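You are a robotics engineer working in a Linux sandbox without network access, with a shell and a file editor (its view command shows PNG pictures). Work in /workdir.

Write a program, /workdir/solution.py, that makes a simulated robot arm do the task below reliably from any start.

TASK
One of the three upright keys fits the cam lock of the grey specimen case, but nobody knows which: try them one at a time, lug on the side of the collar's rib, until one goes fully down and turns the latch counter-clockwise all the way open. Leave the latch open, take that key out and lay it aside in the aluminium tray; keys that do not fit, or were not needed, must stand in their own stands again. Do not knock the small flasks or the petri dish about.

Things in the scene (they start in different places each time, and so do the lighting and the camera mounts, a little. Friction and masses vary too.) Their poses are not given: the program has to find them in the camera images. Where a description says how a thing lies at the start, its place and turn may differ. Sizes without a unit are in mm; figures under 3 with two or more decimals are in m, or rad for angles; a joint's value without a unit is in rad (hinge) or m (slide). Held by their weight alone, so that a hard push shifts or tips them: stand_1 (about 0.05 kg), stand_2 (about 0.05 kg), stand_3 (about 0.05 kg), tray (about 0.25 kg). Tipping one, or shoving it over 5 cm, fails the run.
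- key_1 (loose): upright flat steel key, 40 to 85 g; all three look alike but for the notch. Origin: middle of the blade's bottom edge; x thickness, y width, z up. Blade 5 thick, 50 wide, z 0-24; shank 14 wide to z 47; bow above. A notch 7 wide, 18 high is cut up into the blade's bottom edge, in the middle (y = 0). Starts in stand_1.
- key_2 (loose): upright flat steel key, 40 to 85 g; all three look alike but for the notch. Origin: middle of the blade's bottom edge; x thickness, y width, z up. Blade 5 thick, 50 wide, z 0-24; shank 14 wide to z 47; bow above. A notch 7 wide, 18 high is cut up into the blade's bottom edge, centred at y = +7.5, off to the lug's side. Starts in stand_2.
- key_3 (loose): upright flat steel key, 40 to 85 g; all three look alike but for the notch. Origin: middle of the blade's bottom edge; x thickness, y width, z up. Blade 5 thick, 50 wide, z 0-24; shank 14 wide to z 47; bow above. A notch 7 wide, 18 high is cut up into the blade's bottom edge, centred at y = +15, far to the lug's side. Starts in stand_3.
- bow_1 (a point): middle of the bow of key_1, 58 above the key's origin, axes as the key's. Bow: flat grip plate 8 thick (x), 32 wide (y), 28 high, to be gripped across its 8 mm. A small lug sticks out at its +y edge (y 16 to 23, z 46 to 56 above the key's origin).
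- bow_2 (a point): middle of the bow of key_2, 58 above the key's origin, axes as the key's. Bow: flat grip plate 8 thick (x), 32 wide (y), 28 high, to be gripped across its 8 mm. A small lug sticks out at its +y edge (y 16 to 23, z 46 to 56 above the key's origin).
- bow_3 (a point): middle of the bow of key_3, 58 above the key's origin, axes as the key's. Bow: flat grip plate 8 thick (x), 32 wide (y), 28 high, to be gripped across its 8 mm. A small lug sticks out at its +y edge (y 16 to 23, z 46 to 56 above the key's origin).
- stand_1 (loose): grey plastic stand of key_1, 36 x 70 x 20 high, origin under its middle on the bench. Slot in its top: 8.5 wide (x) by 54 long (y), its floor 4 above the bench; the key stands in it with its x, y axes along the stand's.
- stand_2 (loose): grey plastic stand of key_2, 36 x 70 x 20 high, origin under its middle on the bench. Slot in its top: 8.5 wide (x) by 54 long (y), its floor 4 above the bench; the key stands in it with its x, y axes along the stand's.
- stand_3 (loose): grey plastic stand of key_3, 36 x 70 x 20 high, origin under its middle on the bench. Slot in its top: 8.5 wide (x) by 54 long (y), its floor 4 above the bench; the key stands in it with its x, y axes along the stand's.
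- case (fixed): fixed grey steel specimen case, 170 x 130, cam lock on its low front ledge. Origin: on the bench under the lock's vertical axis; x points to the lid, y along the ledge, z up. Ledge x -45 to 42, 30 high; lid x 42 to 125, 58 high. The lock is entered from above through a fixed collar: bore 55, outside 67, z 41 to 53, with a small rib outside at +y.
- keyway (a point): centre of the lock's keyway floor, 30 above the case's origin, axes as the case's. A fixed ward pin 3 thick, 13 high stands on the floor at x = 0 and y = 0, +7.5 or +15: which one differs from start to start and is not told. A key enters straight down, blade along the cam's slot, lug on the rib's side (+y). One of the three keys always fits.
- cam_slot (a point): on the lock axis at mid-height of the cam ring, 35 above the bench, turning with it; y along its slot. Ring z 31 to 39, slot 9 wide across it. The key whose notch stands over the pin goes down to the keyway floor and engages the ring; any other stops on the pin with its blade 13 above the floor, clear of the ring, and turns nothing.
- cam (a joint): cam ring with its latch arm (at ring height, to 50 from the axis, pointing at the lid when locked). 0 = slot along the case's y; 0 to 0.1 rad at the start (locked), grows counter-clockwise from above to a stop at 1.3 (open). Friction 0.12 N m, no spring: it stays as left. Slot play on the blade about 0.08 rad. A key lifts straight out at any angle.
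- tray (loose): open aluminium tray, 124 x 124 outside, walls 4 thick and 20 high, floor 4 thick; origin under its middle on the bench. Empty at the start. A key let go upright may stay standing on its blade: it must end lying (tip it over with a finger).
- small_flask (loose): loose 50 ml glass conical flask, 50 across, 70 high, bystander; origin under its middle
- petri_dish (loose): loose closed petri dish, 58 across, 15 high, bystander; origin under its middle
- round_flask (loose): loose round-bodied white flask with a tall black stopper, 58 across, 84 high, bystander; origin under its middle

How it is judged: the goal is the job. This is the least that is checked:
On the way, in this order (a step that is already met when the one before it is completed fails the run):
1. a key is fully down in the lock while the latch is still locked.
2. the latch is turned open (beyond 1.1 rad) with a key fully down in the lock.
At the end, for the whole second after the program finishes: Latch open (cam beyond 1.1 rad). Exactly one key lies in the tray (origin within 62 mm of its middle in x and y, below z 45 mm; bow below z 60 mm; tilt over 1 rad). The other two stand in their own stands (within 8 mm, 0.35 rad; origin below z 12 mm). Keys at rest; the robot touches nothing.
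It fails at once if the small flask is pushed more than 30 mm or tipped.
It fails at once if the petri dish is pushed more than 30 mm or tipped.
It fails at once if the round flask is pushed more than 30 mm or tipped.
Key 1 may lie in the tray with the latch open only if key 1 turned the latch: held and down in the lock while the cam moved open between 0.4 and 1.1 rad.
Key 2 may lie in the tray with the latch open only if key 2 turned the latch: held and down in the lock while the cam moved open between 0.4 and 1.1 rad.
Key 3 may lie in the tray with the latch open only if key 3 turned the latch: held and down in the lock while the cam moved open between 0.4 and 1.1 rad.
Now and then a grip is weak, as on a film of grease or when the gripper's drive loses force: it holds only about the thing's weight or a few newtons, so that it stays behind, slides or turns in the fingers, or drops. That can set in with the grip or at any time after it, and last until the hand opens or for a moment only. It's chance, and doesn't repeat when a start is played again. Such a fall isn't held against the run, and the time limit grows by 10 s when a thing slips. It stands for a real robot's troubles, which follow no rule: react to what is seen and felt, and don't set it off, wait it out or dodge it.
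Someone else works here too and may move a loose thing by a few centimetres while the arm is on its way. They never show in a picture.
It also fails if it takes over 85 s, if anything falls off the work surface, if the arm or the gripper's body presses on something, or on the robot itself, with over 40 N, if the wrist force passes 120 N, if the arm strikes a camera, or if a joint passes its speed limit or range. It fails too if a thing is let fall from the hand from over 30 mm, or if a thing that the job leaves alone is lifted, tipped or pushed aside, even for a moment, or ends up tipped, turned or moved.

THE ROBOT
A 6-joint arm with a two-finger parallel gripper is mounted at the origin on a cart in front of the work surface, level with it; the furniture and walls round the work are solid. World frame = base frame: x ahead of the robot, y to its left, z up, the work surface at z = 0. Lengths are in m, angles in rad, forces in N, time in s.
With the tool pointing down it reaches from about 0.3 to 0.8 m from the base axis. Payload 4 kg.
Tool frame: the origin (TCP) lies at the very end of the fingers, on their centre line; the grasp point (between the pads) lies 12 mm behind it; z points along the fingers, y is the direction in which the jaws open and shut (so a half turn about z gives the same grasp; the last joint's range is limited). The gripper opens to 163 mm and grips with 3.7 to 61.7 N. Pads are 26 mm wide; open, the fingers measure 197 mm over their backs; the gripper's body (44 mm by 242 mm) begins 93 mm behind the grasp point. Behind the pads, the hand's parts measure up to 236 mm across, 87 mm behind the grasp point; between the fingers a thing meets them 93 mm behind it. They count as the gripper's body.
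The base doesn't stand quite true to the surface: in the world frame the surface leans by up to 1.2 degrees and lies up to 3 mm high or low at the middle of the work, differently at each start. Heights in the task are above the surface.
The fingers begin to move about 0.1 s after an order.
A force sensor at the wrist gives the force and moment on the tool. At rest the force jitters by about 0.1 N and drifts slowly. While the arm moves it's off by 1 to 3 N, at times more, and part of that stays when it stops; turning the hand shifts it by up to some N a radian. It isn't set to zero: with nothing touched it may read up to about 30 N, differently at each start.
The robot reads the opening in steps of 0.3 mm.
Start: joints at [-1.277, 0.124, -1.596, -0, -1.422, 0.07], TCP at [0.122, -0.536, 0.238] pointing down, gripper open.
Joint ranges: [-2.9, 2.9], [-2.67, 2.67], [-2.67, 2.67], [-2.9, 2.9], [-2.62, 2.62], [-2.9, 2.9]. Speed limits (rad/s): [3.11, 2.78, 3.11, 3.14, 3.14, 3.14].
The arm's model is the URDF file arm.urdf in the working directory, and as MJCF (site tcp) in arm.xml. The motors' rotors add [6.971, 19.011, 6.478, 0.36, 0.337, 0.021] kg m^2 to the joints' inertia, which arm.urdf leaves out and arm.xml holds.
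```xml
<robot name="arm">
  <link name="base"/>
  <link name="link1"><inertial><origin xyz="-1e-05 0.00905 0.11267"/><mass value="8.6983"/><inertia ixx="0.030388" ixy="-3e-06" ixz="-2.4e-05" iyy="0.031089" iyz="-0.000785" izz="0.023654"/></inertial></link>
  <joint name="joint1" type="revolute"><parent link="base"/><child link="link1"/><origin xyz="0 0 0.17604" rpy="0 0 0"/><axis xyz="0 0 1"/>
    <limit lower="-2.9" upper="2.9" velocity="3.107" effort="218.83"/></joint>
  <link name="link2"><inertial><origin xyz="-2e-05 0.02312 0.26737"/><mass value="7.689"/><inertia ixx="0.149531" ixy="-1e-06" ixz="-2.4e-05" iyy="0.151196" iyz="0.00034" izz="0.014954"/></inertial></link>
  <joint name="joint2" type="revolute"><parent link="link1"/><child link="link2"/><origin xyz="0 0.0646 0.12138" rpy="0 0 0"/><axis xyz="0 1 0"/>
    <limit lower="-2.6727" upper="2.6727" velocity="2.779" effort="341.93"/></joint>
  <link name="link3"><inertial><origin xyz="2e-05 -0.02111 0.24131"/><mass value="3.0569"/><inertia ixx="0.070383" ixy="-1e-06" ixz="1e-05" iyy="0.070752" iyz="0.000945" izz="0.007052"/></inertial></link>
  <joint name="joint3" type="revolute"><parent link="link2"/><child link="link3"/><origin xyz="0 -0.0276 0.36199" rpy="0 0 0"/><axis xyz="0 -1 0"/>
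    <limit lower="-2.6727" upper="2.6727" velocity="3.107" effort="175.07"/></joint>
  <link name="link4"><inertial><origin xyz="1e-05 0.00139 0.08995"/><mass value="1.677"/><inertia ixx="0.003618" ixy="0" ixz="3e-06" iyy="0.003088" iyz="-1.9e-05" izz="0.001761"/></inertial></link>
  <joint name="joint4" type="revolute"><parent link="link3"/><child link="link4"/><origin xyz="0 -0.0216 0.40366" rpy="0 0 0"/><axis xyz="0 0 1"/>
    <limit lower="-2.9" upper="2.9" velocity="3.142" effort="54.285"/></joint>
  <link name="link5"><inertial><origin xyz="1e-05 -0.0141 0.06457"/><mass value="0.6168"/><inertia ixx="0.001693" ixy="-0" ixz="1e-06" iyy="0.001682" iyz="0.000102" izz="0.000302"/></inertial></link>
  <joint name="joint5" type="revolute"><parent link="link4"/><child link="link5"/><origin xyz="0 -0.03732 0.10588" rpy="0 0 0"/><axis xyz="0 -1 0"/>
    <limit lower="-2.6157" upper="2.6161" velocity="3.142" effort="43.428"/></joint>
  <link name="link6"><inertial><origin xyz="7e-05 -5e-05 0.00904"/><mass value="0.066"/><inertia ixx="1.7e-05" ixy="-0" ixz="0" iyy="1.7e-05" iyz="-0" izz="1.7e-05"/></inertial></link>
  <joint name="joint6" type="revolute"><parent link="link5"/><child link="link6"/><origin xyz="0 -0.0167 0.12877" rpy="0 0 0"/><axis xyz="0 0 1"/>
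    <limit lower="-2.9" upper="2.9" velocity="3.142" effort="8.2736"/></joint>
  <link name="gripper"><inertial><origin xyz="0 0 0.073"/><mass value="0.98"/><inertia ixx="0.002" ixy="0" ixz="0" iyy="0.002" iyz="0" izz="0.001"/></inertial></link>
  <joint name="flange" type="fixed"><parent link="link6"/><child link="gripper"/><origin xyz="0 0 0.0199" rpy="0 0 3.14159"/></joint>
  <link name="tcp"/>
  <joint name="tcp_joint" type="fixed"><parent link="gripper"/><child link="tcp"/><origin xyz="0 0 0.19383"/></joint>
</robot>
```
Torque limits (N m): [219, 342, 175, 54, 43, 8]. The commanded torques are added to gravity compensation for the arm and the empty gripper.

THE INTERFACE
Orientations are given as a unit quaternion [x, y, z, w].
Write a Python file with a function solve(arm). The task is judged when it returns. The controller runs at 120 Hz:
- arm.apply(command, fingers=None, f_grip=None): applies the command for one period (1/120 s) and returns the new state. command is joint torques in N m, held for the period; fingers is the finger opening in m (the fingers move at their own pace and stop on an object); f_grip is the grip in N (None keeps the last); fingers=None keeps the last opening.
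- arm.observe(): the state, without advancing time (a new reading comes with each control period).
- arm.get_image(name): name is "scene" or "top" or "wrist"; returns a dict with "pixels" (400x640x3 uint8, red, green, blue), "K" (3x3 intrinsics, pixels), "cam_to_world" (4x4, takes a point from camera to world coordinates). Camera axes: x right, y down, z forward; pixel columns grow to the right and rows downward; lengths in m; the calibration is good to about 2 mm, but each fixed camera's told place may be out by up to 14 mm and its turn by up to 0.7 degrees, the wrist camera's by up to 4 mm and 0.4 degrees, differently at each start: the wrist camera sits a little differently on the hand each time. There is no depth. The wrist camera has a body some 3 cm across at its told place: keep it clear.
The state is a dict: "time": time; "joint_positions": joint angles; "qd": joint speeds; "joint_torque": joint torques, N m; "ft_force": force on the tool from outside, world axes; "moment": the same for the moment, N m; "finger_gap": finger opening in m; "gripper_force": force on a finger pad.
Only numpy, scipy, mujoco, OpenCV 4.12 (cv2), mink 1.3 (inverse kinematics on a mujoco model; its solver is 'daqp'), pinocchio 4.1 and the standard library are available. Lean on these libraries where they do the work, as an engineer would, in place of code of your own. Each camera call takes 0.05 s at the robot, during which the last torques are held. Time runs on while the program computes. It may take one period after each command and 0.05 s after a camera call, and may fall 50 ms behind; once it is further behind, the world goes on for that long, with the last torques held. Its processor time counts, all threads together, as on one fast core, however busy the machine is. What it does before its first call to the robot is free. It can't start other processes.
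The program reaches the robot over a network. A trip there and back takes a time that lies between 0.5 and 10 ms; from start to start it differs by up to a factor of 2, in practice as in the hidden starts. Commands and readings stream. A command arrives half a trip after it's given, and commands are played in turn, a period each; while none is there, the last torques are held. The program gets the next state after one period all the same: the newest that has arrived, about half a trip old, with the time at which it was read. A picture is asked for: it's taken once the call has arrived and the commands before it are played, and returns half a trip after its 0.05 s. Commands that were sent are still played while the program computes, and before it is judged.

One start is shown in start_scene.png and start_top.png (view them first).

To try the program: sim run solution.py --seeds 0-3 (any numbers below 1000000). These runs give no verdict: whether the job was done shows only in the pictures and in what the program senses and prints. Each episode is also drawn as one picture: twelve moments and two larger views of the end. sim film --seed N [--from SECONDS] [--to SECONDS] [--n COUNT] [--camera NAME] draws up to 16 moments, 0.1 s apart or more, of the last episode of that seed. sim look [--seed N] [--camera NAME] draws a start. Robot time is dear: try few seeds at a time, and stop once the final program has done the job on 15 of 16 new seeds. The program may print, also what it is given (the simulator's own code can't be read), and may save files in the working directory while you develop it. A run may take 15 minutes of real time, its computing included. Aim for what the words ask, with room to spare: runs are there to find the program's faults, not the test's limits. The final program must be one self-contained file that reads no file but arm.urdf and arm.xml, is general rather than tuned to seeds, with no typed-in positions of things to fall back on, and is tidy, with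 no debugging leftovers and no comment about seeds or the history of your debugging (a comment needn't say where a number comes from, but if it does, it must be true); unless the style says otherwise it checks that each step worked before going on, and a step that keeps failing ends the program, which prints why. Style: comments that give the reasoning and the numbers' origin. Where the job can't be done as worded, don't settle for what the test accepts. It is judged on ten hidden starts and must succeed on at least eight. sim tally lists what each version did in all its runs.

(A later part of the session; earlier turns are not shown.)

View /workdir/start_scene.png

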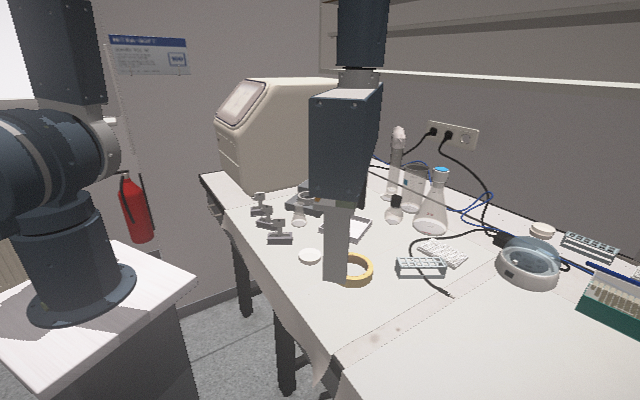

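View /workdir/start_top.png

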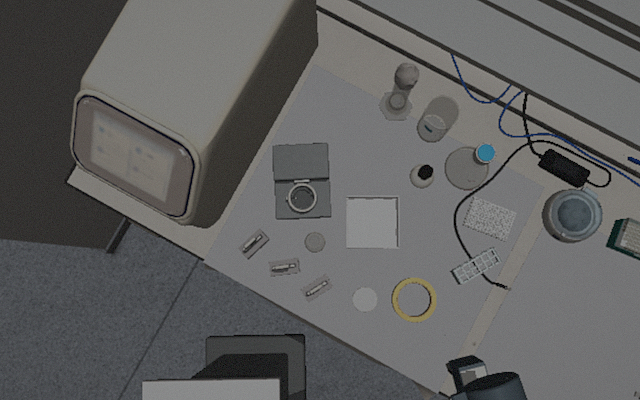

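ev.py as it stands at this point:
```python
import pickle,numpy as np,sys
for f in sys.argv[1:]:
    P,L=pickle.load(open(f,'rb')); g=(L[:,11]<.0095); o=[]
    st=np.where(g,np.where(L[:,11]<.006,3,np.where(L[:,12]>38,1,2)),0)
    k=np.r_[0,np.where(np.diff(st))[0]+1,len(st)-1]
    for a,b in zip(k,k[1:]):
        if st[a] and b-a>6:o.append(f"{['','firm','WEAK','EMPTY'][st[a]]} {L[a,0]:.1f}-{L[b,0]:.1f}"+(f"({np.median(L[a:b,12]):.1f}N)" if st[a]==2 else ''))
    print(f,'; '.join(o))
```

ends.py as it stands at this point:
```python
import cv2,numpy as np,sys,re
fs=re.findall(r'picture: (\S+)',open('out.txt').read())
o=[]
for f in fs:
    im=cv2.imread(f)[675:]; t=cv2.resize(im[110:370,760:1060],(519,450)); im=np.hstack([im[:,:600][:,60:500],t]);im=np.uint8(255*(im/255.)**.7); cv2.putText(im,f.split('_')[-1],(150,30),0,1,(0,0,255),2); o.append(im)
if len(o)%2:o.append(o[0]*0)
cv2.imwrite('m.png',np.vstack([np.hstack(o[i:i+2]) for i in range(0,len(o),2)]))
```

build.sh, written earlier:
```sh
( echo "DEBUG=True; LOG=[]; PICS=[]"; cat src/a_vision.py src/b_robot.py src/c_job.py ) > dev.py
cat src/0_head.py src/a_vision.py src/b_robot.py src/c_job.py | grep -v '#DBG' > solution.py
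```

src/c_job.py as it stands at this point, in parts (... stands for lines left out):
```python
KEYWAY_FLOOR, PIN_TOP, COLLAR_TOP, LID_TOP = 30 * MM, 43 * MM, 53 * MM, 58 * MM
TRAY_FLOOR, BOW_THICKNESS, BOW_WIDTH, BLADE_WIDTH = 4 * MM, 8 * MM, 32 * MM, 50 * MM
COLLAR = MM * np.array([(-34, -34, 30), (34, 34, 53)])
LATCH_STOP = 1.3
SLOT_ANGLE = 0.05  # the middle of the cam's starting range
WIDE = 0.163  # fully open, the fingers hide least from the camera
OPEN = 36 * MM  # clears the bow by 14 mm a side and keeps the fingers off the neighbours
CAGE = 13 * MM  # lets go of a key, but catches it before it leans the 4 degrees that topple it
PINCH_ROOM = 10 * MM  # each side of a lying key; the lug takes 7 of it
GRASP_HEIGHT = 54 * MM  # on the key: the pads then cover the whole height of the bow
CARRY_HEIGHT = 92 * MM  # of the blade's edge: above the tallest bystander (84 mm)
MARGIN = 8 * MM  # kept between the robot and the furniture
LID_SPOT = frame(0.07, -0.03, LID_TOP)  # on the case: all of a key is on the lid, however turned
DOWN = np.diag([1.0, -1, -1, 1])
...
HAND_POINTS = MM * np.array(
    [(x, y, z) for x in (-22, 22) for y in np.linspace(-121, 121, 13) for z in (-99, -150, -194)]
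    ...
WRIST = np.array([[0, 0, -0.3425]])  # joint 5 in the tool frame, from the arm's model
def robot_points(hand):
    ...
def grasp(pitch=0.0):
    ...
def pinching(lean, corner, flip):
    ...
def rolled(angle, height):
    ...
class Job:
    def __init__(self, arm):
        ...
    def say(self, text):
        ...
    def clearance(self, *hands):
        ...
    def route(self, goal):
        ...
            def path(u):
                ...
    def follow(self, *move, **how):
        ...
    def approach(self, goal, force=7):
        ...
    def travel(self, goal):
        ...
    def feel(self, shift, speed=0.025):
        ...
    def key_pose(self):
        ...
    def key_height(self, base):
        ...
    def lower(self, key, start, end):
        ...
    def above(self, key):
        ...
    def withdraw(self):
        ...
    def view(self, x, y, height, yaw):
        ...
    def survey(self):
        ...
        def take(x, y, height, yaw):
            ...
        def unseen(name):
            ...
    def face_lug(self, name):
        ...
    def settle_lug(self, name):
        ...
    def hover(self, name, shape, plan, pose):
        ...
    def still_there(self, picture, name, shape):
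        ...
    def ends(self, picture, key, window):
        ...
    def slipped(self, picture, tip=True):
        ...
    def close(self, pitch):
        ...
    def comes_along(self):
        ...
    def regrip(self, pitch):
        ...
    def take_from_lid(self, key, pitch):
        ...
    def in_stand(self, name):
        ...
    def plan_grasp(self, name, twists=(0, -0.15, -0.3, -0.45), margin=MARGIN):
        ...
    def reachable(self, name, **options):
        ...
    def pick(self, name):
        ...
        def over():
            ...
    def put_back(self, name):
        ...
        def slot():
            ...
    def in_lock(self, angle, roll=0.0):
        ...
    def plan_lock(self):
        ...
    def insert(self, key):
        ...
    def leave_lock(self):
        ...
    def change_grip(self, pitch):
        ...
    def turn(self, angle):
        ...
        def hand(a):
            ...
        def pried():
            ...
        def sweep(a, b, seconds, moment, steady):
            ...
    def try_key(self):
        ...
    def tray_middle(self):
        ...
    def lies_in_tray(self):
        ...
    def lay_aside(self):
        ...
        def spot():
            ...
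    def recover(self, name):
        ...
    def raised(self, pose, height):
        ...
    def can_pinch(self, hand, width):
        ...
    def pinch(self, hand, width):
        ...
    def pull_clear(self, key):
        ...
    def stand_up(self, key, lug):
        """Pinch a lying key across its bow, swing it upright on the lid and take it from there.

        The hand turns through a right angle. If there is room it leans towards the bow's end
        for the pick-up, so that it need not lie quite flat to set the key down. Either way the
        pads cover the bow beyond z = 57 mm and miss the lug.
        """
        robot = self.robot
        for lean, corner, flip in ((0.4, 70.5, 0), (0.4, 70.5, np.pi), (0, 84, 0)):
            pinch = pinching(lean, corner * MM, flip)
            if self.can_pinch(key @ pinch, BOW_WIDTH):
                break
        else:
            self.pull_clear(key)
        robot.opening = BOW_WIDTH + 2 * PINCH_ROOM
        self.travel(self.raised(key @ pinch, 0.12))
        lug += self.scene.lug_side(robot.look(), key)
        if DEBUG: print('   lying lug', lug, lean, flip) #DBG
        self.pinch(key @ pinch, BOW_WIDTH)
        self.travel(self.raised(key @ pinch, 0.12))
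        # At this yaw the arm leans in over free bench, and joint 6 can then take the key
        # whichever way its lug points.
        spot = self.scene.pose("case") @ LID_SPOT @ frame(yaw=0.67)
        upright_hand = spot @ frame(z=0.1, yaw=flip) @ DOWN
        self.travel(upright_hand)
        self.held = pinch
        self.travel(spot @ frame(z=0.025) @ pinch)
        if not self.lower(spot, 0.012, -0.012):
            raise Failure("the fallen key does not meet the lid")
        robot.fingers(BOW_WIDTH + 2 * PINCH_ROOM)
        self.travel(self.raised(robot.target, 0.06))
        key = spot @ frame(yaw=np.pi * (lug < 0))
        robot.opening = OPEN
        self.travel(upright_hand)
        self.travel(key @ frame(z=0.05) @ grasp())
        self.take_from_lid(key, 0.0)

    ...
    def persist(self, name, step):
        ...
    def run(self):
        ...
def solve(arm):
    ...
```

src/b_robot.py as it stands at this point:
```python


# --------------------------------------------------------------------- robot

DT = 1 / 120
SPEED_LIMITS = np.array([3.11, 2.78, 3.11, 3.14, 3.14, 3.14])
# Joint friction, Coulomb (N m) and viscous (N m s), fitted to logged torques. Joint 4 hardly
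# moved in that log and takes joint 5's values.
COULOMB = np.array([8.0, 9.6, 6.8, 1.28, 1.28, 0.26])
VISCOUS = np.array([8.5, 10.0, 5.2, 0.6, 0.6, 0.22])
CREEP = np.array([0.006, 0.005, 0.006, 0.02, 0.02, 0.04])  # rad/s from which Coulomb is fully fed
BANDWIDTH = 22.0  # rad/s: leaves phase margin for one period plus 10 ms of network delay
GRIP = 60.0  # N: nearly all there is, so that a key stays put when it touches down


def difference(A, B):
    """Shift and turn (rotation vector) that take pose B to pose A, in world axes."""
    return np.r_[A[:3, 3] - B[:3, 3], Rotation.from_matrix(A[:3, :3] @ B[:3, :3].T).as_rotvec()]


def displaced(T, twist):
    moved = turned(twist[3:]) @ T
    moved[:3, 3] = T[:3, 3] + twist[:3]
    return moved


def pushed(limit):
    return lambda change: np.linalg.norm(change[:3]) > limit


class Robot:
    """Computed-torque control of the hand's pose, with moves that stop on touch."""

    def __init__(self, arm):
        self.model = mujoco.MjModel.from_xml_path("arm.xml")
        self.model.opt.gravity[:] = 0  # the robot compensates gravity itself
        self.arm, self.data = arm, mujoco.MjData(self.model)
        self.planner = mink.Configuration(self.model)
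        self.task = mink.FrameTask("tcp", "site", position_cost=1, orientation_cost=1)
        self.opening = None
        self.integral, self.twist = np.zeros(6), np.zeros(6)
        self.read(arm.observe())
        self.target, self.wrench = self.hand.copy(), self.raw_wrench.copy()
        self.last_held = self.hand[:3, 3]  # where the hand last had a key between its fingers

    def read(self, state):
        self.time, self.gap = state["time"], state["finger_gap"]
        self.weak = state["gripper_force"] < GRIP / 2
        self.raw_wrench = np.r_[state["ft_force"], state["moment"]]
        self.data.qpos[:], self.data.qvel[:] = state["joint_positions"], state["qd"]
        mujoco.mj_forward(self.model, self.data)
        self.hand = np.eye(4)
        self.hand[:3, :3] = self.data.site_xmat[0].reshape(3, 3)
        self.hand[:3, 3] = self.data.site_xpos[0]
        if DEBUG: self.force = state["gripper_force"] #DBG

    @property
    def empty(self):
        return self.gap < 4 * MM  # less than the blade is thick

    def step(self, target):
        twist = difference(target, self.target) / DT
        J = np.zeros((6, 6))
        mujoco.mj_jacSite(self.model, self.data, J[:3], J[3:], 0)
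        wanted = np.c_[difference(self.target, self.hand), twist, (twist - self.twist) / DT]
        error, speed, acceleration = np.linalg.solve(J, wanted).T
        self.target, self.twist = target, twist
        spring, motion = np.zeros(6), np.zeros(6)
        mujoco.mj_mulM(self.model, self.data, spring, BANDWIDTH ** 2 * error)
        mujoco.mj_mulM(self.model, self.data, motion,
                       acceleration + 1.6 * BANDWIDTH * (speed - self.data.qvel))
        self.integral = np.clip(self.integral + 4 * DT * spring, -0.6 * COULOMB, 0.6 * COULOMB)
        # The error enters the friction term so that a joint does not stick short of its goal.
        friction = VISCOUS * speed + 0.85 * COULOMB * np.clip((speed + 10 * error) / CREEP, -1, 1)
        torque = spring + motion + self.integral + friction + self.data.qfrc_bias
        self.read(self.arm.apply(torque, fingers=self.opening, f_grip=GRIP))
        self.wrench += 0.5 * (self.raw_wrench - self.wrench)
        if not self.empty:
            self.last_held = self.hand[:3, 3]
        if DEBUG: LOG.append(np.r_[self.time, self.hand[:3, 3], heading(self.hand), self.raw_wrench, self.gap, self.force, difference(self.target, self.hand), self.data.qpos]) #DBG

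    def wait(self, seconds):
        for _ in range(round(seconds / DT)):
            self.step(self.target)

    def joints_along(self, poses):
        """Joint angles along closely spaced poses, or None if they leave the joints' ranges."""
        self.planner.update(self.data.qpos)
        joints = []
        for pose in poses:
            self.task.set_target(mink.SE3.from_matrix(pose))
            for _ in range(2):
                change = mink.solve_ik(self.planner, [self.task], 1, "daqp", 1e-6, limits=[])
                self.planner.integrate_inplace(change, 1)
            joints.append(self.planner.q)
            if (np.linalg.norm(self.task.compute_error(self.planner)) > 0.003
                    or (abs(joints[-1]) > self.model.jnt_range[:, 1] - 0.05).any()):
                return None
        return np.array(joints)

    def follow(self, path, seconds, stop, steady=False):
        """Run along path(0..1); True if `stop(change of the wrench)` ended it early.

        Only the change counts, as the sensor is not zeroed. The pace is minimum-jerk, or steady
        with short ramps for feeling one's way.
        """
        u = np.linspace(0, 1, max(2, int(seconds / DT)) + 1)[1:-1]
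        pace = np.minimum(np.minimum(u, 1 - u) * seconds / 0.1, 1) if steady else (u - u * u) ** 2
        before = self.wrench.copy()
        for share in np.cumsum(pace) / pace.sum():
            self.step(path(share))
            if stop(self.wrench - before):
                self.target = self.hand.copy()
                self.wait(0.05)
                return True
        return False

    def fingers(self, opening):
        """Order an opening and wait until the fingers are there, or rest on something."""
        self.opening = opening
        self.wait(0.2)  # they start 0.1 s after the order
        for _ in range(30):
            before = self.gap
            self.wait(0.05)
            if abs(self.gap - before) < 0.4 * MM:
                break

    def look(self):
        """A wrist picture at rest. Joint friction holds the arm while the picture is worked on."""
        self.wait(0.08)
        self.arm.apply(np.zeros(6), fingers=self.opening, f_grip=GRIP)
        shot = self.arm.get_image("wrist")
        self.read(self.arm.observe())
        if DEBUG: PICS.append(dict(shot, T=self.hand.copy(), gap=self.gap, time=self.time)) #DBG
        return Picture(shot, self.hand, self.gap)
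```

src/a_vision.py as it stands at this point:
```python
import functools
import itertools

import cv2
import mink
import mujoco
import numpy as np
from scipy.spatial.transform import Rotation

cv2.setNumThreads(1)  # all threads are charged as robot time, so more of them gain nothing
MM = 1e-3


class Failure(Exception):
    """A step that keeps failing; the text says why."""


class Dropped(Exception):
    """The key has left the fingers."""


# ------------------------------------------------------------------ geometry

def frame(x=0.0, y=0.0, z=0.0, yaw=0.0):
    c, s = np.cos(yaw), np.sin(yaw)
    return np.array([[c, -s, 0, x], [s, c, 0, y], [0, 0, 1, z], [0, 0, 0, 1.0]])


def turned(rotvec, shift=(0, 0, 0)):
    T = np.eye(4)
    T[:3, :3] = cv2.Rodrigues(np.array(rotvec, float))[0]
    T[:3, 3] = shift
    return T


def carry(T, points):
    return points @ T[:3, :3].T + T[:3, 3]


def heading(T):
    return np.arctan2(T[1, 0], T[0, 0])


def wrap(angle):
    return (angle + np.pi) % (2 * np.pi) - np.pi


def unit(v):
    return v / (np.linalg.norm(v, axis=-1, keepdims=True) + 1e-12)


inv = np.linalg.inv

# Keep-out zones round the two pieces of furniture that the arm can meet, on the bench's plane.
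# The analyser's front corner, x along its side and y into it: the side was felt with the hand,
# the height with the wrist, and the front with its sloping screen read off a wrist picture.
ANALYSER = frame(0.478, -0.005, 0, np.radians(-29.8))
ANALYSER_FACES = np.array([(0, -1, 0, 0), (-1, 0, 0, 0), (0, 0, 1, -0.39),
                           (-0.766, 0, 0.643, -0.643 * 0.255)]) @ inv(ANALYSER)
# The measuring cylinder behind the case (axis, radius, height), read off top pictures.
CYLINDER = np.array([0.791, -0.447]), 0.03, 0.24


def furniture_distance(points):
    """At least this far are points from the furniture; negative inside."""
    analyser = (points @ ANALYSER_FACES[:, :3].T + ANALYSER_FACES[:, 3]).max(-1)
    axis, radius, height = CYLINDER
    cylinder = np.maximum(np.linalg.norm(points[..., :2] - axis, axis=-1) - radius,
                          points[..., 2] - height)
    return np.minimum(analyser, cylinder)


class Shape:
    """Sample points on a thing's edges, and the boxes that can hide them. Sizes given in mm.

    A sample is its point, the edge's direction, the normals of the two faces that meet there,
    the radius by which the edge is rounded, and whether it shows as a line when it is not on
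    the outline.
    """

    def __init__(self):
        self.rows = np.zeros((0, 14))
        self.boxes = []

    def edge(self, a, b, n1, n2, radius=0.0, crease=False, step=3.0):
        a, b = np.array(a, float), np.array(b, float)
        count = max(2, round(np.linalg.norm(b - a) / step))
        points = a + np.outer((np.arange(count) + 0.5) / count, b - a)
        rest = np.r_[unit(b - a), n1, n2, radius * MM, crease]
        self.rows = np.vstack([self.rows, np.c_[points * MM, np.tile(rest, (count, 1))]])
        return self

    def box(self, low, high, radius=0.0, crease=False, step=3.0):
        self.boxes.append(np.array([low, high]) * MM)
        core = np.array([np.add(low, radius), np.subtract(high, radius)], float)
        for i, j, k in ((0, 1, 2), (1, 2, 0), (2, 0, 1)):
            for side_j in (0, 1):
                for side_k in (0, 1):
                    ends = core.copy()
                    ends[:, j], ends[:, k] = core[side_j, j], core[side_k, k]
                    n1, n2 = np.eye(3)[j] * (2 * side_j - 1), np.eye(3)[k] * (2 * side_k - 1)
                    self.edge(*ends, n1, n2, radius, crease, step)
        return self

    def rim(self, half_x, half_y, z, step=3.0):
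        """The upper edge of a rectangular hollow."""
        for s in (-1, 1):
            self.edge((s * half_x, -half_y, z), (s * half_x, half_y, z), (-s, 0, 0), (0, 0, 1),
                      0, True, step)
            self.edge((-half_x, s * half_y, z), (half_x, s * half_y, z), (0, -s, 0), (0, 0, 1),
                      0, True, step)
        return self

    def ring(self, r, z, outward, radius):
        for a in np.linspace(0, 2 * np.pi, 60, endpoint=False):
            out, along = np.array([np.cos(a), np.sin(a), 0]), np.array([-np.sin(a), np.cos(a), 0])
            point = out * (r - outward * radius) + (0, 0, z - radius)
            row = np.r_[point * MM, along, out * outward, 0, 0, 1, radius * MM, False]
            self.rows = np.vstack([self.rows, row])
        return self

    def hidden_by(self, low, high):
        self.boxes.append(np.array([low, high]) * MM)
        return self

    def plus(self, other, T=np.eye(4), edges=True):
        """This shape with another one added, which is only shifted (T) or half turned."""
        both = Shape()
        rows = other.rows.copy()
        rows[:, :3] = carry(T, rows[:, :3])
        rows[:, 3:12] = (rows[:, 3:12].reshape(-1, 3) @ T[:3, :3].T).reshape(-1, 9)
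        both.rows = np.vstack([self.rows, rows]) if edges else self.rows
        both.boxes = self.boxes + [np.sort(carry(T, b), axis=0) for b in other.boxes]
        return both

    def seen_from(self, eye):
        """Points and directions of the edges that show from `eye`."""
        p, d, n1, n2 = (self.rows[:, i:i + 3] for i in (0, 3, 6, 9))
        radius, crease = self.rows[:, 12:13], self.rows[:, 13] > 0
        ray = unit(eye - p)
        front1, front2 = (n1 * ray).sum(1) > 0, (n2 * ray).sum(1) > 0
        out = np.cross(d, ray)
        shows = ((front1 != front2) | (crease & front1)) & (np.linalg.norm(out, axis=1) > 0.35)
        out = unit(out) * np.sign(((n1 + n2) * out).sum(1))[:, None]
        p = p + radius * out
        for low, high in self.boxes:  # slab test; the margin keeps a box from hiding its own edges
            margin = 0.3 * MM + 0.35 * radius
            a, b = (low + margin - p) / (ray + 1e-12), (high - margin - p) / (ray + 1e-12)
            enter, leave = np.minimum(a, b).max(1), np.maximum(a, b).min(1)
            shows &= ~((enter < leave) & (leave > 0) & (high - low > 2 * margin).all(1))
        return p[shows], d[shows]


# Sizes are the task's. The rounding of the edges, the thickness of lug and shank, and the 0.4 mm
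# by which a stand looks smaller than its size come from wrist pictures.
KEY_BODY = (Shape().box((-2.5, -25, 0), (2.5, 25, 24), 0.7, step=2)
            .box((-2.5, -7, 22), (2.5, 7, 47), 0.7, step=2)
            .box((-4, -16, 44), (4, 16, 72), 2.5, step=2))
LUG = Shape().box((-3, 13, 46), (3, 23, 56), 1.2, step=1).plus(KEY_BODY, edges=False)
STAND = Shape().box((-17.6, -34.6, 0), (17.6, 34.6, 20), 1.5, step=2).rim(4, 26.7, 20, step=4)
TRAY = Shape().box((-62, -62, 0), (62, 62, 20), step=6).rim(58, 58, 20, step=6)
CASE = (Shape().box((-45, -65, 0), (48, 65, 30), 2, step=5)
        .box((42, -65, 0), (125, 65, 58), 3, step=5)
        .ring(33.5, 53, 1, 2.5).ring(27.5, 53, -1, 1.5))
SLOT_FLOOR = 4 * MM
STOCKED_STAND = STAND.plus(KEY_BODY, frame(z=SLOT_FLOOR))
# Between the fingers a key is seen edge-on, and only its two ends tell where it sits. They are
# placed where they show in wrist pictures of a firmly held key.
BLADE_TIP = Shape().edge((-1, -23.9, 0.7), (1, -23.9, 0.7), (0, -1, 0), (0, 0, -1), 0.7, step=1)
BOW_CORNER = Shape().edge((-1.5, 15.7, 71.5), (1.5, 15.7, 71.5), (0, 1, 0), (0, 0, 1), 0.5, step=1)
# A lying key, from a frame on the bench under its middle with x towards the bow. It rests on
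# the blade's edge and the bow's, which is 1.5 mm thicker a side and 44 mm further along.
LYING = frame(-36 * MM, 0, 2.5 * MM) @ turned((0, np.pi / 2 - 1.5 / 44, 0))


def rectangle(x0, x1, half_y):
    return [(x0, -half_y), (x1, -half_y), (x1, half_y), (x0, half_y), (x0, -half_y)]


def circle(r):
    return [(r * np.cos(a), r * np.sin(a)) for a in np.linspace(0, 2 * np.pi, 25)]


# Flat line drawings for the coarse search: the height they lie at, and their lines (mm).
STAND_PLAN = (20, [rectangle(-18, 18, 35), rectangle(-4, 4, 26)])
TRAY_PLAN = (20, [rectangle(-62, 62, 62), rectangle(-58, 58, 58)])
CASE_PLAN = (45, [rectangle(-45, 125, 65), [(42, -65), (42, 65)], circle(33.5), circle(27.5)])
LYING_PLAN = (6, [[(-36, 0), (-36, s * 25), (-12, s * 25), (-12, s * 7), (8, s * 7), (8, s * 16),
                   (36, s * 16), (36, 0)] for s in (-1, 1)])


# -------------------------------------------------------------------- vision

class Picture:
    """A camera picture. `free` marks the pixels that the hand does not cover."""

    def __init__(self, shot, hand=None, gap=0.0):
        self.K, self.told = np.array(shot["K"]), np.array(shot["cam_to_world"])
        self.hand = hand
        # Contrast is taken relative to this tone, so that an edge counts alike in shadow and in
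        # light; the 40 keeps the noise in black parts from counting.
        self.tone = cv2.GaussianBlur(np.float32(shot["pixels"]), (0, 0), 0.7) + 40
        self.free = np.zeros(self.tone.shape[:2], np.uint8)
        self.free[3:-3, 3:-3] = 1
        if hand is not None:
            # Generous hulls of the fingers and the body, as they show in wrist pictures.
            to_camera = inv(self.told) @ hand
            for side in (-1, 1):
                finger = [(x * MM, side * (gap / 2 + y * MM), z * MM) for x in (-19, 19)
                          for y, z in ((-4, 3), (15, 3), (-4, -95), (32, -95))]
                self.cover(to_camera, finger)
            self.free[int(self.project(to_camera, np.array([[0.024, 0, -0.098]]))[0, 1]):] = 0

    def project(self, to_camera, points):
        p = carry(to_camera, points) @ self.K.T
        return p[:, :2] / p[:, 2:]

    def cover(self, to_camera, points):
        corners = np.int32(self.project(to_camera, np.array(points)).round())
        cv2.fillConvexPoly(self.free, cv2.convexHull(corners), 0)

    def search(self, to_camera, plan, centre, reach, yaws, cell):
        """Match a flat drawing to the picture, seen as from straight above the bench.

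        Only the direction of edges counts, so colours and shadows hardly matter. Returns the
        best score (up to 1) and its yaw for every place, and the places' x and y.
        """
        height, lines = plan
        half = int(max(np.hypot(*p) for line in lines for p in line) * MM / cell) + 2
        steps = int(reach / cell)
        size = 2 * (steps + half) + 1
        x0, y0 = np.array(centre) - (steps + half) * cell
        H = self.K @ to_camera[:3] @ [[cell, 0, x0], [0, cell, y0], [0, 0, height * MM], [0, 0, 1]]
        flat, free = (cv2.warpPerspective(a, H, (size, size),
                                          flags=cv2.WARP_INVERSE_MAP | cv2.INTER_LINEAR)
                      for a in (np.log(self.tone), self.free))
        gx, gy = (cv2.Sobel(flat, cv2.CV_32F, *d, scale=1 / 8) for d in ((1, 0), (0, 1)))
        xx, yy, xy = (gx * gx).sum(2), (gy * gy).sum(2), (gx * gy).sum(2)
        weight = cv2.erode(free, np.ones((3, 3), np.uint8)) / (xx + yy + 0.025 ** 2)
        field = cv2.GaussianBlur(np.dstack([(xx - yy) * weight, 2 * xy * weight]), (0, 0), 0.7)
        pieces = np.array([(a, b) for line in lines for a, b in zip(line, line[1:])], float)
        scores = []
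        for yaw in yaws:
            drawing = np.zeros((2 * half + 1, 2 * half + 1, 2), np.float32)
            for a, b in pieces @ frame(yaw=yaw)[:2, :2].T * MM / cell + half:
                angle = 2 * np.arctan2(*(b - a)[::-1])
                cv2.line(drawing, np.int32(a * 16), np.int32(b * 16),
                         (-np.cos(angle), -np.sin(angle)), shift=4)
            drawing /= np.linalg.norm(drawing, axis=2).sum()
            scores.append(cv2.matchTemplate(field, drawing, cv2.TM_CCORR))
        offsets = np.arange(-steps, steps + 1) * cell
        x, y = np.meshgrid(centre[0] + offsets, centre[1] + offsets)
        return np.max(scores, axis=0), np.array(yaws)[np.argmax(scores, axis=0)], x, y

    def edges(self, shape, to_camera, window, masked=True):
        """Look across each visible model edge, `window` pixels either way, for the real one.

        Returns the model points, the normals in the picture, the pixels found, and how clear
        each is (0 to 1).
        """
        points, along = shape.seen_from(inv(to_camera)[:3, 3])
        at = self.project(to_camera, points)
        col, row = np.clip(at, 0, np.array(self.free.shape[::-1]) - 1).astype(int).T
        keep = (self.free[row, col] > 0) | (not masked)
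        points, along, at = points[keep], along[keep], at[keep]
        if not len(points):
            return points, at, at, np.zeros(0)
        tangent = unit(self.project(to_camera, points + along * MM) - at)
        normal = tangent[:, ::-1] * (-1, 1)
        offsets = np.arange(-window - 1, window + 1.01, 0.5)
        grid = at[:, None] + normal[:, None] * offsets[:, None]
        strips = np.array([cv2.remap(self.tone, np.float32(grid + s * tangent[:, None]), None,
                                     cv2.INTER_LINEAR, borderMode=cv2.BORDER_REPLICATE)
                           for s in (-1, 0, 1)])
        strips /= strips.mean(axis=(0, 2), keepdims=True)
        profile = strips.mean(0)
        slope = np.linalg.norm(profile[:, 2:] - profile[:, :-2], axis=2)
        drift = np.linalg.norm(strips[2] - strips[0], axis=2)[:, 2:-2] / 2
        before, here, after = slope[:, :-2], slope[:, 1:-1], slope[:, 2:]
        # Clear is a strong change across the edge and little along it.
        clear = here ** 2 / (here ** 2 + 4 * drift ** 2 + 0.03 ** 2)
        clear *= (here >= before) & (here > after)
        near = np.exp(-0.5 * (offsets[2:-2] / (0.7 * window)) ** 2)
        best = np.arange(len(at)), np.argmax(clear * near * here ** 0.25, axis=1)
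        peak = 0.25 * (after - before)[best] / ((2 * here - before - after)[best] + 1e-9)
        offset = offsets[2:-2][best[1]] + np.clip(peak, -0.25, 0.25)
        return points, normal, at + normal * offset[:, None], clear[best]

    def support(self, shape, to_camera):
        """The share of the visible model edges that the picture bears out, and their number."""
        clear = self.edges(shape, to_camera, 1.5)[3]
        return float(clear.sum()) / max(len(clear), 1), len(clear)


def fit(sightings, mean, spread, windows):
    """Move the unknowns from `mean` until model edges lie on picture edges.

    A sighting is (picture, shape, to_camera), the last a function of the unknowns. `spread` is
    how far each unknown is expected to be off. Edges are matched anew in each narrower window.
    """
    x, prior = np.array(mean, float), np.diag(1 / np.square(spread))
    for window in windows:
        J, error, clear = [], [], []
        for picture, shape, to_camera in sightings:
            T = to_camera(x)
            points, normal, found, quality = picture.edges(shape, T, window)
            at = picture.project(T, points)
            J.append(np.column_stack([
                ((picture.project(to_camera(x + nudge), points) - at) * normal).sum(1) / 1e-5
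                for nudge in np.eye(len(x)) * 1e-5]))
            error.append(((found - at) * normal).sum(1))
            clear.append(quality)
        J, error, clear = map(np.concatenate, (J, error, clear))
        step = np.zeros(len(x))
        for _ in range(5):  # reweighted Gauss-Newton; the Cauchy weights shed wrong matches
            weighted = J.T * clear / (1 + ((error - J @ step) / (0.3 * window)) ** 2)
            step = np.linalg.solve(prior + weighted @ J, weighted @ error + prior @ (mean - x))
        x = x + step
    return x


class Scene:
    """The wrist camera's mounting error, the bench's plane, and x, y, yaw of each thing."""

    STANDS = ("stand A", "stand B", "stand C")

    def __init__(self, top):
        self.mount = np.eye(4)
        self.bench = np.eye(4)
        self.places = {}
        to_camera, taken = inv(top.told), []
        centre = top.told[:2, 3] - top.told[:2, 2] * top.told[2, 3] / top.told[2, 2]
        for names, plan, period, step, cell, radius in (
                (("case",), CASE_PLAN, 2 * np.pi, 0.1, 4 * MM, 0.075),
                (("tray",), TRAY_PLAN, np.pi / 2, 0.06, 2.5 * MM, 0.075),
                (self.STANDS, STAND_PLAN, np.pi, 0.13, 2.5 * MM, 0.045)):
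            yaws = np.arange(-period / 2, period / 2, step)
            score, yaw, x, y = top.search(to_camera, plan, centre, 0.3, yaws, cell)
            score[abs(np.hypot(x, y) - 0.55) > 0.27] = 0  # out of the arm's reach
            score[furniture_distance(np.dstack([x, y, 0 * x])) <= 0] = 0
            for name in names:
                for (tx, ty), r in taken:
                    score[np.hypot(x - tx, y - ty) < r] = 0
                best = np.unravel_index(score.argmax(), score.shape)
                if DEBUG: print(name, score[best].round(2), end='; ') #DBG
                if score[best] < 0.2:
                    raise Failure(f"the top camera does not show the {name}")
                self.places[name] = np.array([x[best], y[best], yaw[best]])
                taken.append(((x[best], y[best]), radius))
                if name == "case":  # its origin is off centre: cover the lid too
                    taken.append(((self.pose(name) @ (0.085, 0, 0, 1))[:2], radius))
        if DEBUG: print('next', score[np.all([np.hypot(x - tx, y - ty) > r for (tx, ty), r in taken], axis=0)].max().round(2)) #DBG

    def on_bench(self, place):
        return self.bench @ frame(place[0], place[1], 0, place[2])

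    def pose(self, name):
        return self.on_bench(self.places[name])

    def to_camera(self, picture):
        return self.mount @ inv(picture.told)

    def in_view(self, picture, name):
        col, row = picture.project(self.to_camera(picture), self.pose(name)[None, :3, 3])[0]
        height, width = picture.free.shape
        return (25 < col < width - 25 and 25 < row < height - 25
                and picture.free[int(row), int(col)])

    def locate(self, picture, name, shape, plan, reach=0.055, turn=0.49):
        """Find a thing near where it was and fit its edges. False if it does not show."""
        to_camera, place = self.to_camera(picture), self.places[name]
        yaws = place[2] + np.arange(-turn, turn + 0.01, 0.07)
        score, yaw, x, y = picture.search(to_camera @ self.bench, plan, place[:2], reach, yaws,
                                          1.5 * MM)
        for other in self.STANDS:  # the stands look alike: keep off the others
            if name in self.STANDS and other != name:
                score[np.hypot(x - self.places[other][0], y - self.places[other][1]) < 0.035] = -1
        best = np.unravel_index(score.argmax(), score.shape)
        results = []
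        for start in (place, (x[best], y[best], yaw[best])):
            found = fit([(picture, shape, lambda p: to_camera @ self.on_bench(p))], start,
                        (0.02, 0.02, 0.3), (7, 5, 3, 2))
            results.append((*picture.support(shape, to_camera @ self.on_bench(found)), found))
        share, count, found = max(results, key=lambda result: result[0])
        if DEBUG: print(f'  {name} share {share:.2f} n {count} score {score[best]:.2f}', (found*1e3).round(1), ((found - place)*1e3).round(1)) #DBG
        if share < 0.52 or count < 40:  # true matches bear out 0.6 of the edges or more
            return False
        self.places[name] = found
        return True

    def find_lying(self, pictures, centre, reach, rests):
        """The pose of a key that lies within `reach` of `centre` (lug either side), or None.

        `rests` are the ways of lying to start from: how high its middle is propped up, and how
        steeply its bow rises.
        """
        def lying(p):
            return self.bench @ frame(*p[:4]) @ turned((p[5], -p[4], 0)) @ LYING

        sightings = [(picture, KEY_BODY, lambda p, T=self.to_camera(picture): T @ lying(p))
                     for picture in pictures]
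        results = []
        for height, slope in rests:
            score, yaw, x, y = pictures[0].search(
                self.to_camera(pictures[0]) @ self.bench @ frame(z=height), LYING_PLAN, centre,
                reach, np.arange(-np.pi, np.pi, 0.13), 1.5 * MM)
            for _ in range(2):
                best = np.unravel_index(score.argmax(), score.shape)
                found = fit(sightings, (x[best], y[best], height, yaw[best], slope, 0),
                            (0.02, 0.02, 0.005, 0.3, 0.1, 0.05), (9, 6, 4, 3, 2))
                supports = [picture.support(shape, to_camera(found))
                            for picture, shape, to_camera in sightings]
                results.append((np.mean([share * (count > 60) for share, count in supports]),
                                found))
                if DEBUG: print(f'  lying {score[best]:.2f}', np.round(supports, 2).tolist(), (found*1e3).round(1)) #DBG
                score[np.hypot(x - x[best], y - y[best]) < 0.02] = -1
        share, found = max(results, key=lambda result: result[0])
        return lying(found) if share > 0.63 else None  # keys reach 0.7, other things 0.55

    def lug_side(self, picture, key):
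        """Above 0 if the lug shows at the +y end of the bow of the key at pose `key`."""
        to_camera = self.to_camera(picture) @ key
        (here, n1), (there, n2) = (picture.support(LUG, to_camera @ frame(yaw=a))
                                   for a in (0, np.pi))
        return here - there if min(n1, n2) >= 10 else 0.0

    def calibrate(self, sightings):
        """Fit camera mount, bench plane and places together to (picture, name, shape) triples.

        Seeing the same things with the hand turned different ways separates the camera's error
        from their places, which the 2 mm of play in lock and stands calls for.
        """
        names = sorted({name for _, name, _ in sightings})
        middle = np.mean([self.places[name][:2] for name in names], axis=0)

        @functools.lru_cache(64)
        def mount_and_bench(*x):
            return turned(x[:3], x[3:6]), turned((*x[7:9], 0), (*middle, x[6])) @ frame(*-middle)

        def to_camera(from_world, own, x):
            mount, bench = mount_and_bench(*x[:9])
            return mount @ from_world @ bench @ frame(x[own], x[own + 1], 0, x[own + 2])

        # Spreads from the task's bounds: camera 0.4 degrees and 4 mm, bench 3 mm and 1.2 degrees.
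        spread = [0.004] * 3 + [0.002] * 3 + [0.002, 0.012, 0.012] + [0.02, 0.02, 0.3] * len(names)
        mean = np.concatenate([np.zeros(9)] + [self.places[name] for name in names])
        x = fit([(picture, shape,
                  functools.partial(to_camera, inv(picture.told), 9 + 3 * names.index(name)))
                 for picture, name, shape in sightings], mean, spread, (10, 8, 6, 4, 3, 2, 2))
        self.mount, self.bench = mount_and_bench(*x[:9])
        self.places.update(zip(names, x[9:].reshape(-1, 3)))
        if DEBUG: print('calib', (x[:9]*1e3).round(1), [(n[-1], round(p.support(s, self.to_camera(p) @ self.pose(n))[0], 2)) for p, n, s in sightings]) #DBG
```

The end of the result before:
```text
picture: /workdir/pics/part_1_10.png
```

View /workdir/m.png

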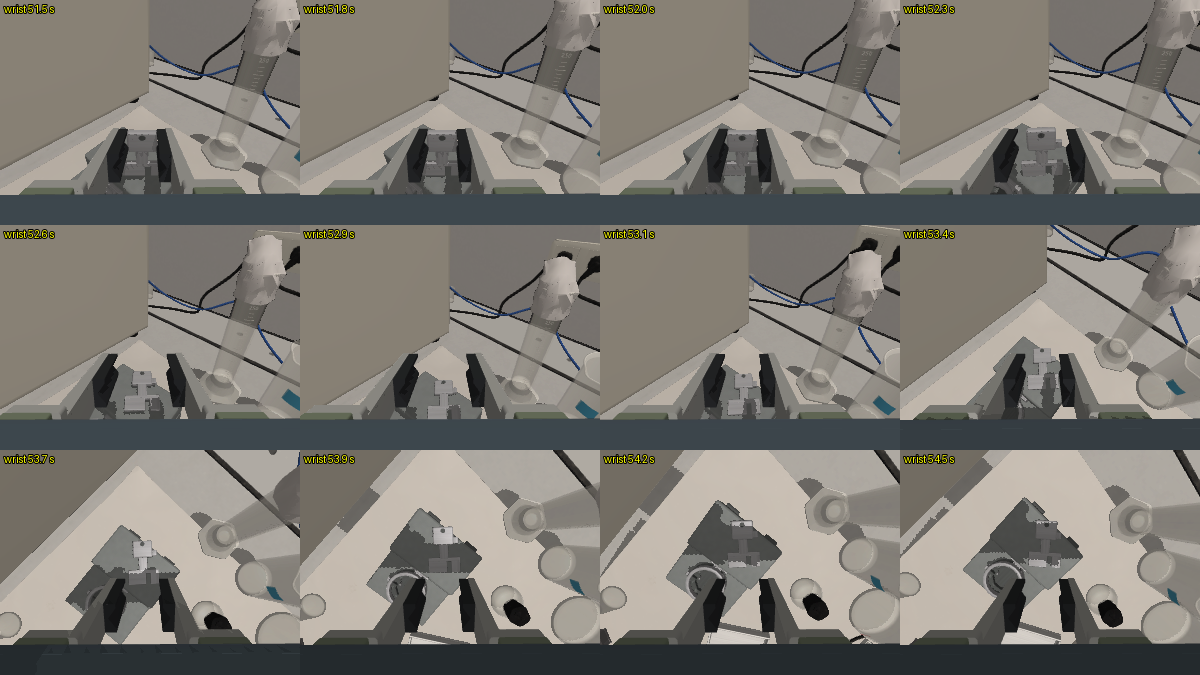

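```bash
cd /workdir; python - <<'E'
s=open('/workdir/src/c_job.py').read()
s=s.replace('''            raise Failure("the fallen key does not meet the lid")
''','''            raise Failure("the fallen key does not meet the lid")
        robot.grip = 5.0  # ease off first, or the strain from touching down flicks the key over
        robot.wait(0.4)
''').replace('''        self.travel(self.raised(robot.target, 0.06))
''','''        robot.grip = GRIP
        self.travel(self.raised(robot.target, 0.06))
''')
open('/workdir/src/c_job.py','w').write(s)
s=open('/workdir/src/b_robot.py').read()
s=s.replace("f_grip=GRIP","f_grip=self.grip").replace("        self.opening = None\n","        self.opening, self.grip = None, GRIP\n")
open('/workdir/src/b_robot.py','w').write(s)
s=open('/workdir/src/a_vision.py').read()
s=s.replace('''        return lying(found) if''','''        if np.hypot(*found[4:]) < 0.06:  # as good as level: then it does lie flat
            found[4:] = 0
        return lying(found) if''')
open('/workdir/src/a_vision.py','w').write(s)
E
sh build.sh; (cat dev.py; sed 's/SIGN/-1/' inject.py) > probe.py; sim run probe.py --seeds 10 | tee out.txt | grep -v "calib\|score\|lying 0\|ends\|corner"; python ev.py $(grep -o 'd/r.*pkl' out.txt); sim run dev.py --seeds 15,24,29,39 | tee out.txt | grep -v "calib\|score\|lying 0"; python ev.py $(grep -o 'd/r.*pkl' out.txt); python ends.py
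```

View /workdir/m.png

```text
seed 10: ran (68.09 s, 2.08 s of it while the program computed)
  peaks (forces smoothed over 0.04 s; joint_speed as a share of its limit): {'wrist_N': 13.56, 'joint_speed': 0.75}
  printed:
    case 0.71; tray 0.56; stand A 0.68; stand B 0.64; stand C 0.6; next 0.32
       lug {'A': 0.93, 'B': 1.37, 'C': 1.06}
       lock plan 0 0.0
      4.5 s  taking the key from stand A
       plan 0 [-0.  0. -0.] 0.053
       6.5 still stand A 0.88
      7.3 s  the key does not come along
       plan 0 [-0.  0. -0.] 0.053
       9.6 still stand A 0.86
     14.4 s  the key has fallen
       lying lug -2.4889334304025876 0.4 0
       pinch 0.030749000000000002 [ 0.0001 -0.0001  0.001  -0.0006 -0.0001  0.0007]
       lid [0.00084559] -0.0015 [[-1.62, 1.02], [0.2, 0.95]]
       height 0.04298757801337579
     39.3 s  the key stops on the ward pin
       stand True 0.5
       42.0 still stand A 0.97
     43.1 s  the key is back in stand A
     43.1 s  taking the key from stand B
       plan 0 [0. 0. 0.] 0.22
       44.8 still stand B 0.87
       height None
     48.7 s  the key does not come along
     50.1 s  the key does not come along
     51.4 s  the key does not come along
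     52.8 s  standing the key on the lid to grip it anew
       lid [0.00078731] 0.0 [[-0.48, 0.67], [0.83, 0.91]]
       height 0.03035171293060649
       stop True 1.405 gap 0.0076
     61.2 s  the key went down and turned the latch to its stop
       64.5 still tray 0.85
     66.7 s  the key lies in the tray
    d/r2207637.pkl
seed 10 drawn, picture: /workdir/pics/film_26_10.png
1 run
d/r2207637.pkl firm 6.8-7.1; WEAK 7.1-7.8(17.2N); firm 9.9-12.6; EMPTY 14.2-14.6; firm 33.5-42.1; firm 45.0-47.5; WEAK 47.5-49.0(4.4N); firm 49.0-49.2; firm 49.5-50.5; firm 50.9-51.9; firm 52.2-54.3; firm 55.9-64.6
seed 15: ran (19.99 s, 1.12 s of it while the program computed)
  peaks (forces smoothed over 0.04 s; joint_speed as a share of its limit): {'wrist_N': 8.24, 'joint_speed': 0.74}
  printed:
    case 0.72; tray 0.6; stand A 0.58; stand B 0.44; stand C 0.43; next 0.29
       lug {'A': 0.0, 'B': 0.82, 'C': 0.38}
       lock plan 0.06 -0.04
      4.5 s  taking the key from stand A
       lug now -0.09140437880372687
       lug now 0.2076253423503801
       plan 0.06 [-0.  0. -0.] 0.016
       7.3 still stand A 0.84
       7.8 corner -1.1 gap 0.0076 
       8.2 ends [0.4 0. ] [0.98 0.99] [0 0] False 
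       9.6 ends [-1.7  0.5] [0.19 0.99] [0 0] True 
       10.9 ends [-0.3  0.4] [0.99 0.98] [0 0] False 
       height 0.029537564667712964
       stop True 1.404 gap 0.0076
     13.5 s  the key went down and turned the latch to its stop
       13.8 ends [-0.6  0.3] [0.82 0.97] [0 0] False 
       16.4 still tray 0.75
     18.6 s  the key lies in the tray
    d/r2208376.pkl
seed 24: ran (19.98 s, 1.26 s of it while the program computed)
  peaks (forces smoothed over 0.04 s; joint_speed as a share of its limit): {'wrist_N': 5.88, 'joint_speed': 0.75}; upsets: ['tray was moved 35 mm at 4.2 s']
  printed:
    case 0.63; tray 0.49; stand A 0.5; stand B 0.49; stand C 0.43; next 0.32
       lug {'A': 0.31, 'B': 0.97, 'C': 0.31}
       lock plan 0 0.0
      4.7 s  taking the key from stand A
       plan 0 [0. 0. 0.] 0.012
       6.8 still stand A 0.89
       7.3 corner -0.2 gap 0.0076 
       7.6 ends [0.3 0.1] [0.96 0.98] [0 0] False 
       9.1 ends [-0.3  0.2] [0.9  0.97] [0 0] True 
       10.4 ends [-0.6 -0.5] [0.96 0.99] [0 0] False 
       height 0.030529697616539515
       stop True 1.407 gap 0.0076
     12.9 s  the key went down and turned the latch to its stop
       13.3 ends [-2.1  0.1] [0.88 0.96] [0 0] False 
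       16.4 still tray 0.93
     18.6 s  the key lies in the tray
    d/r2208370.pkl
seed 29: ran (19.54 s, 1.31 s of it while the program computed)
  peaks (forces smoothed over 0.04 s; joint_speed as a share of its limit): {'wrist_N': 6.61, 'joint_speed': 0.75}
  printed:
    case 0.73; tray 0.58; stand A 0.68; stand B 0.65; stand C 0.64; next 0.36
       lug {'A': 0.63, 'B': 0.81, 'C': 0.31}
       lock plan 0 0.0
      4.6 s  taking the key from stand A
       plan 0 [ 0. -0.  0.] 0.253
       7.0 still stand A 0.86
       7.5 corner 0.5 gap 0.0076 
       7.8 ends [ 1.1 -0. ] [0.93 0.98] [0 0] False 
       9.1 ends [1.6 0.3] [0.25 0.97] [0 0] True 
       10.4 ends [ 1.1 -0.3] [0.99 0.99] [0 0] False 
       height 0.029404090455178035
       stop True 1.402 gap 0.0076
     13.0 s  the key went down and turned the latch to its stop
       13.3 ends [ 0.5 -0.3] [0.7  0.99] [0 0] False 
       16.0 still tray 0.80
     18.2 s  the key lies in the tray
    d/r2208279.pkl
seed 39: ran (28.32 s, 1.09 s of it while the program computed)
  peaks (forces smoothed over 0.04 s; joint_speed as a share of its limit): {'wrist_N': 5.39, 'joint_speed': 0.75}
  printed:
    case 0.68; tray 0.53; stand A 0.69; stand B 0.67; stand C 0.64; next 0.35
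       lug {'A': 1.04, 'B': 0.42, 'C': 0.45}
       lock plan 0 0.0
      4.4 s  taking the key from stand A
       plan 0 [-0.  0. -0.] 0.11
       6.2 still stand A 0.88
       6.7 corner -0.4 gap 0.0079 
       7.0 ends [ 0.6 -0. ] [0.99 0.99] [0 0] False WEAK
      7.0 s  the key does not come along
       plan 0 [-0.  0.  0.] 0.11
       9.3 still stand A 0.92
       9.8 corner -0.4 gap 0.0076 
       10.2 ends [ 0.5 -0. ] [0.99 0.99] [0 0] False WEAK
     10.2 s  the key does not come along
       plan 0 [-0.  0.  0.] 0.11
       12.5 still stand A 0.90
       13.0 corner 0.6 gap 0.0079 
       13.3 ends [ 1.5 -1.1] [0.99 0.  ] [0 1] False WEAK
     13.3 s  the key does not come along
       plan 0 [ 0. -0. -0.] 0.11
       15.7 still stand A 0.83
       16.2 corner -0.4 gap 0.0076 
       16.5 ends [ 1.3 -0. ] [0.98 0.99] [0 0] False 
       17.9 ends [-0.5  0.2] [0.84 0.98] [0 0] True 
       19.2 ends [1.6 0. ] [0.87 0.99] [0 0] False 
       height 0.030754518981362562
       stop True 1.407 gap 0.0076
     21.7 s  the key went down and turned the latch to its stop
       22.1 ends [-0.5 -0.4] [0.84 0.83] [0 0] False 
       24.7 still tray 0.80
     26.9 s  the key lies in the tray
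    d/r2208585.pkl
seed 15 drawn, picture: /workdir/pics/film_30_15.png
seed 24 drawn, picture: /workdir/pics/film_30_24.png
seed 29 drawn, picture: /workdir/pics/film_30_29.png
seed 39 drawn, picture: /workdir/pics/film_30_39.png
4 run
d/r2208376.pkl firm 7.6-16.5
d/r2208370.pkl firm 7.1-16.5
d/r2208279.pkl firm 7.2-16.1
d/r2208585.pkl firm 6.5-6.7; WEAK 6.7-7.5(21.5N); firm 9.6-9.9; WEAK 9.9-10.7(25.1N); firm 12.8-13.0; WEAK 13.0-13.8(2.0N); firm 16.0-24.8
```

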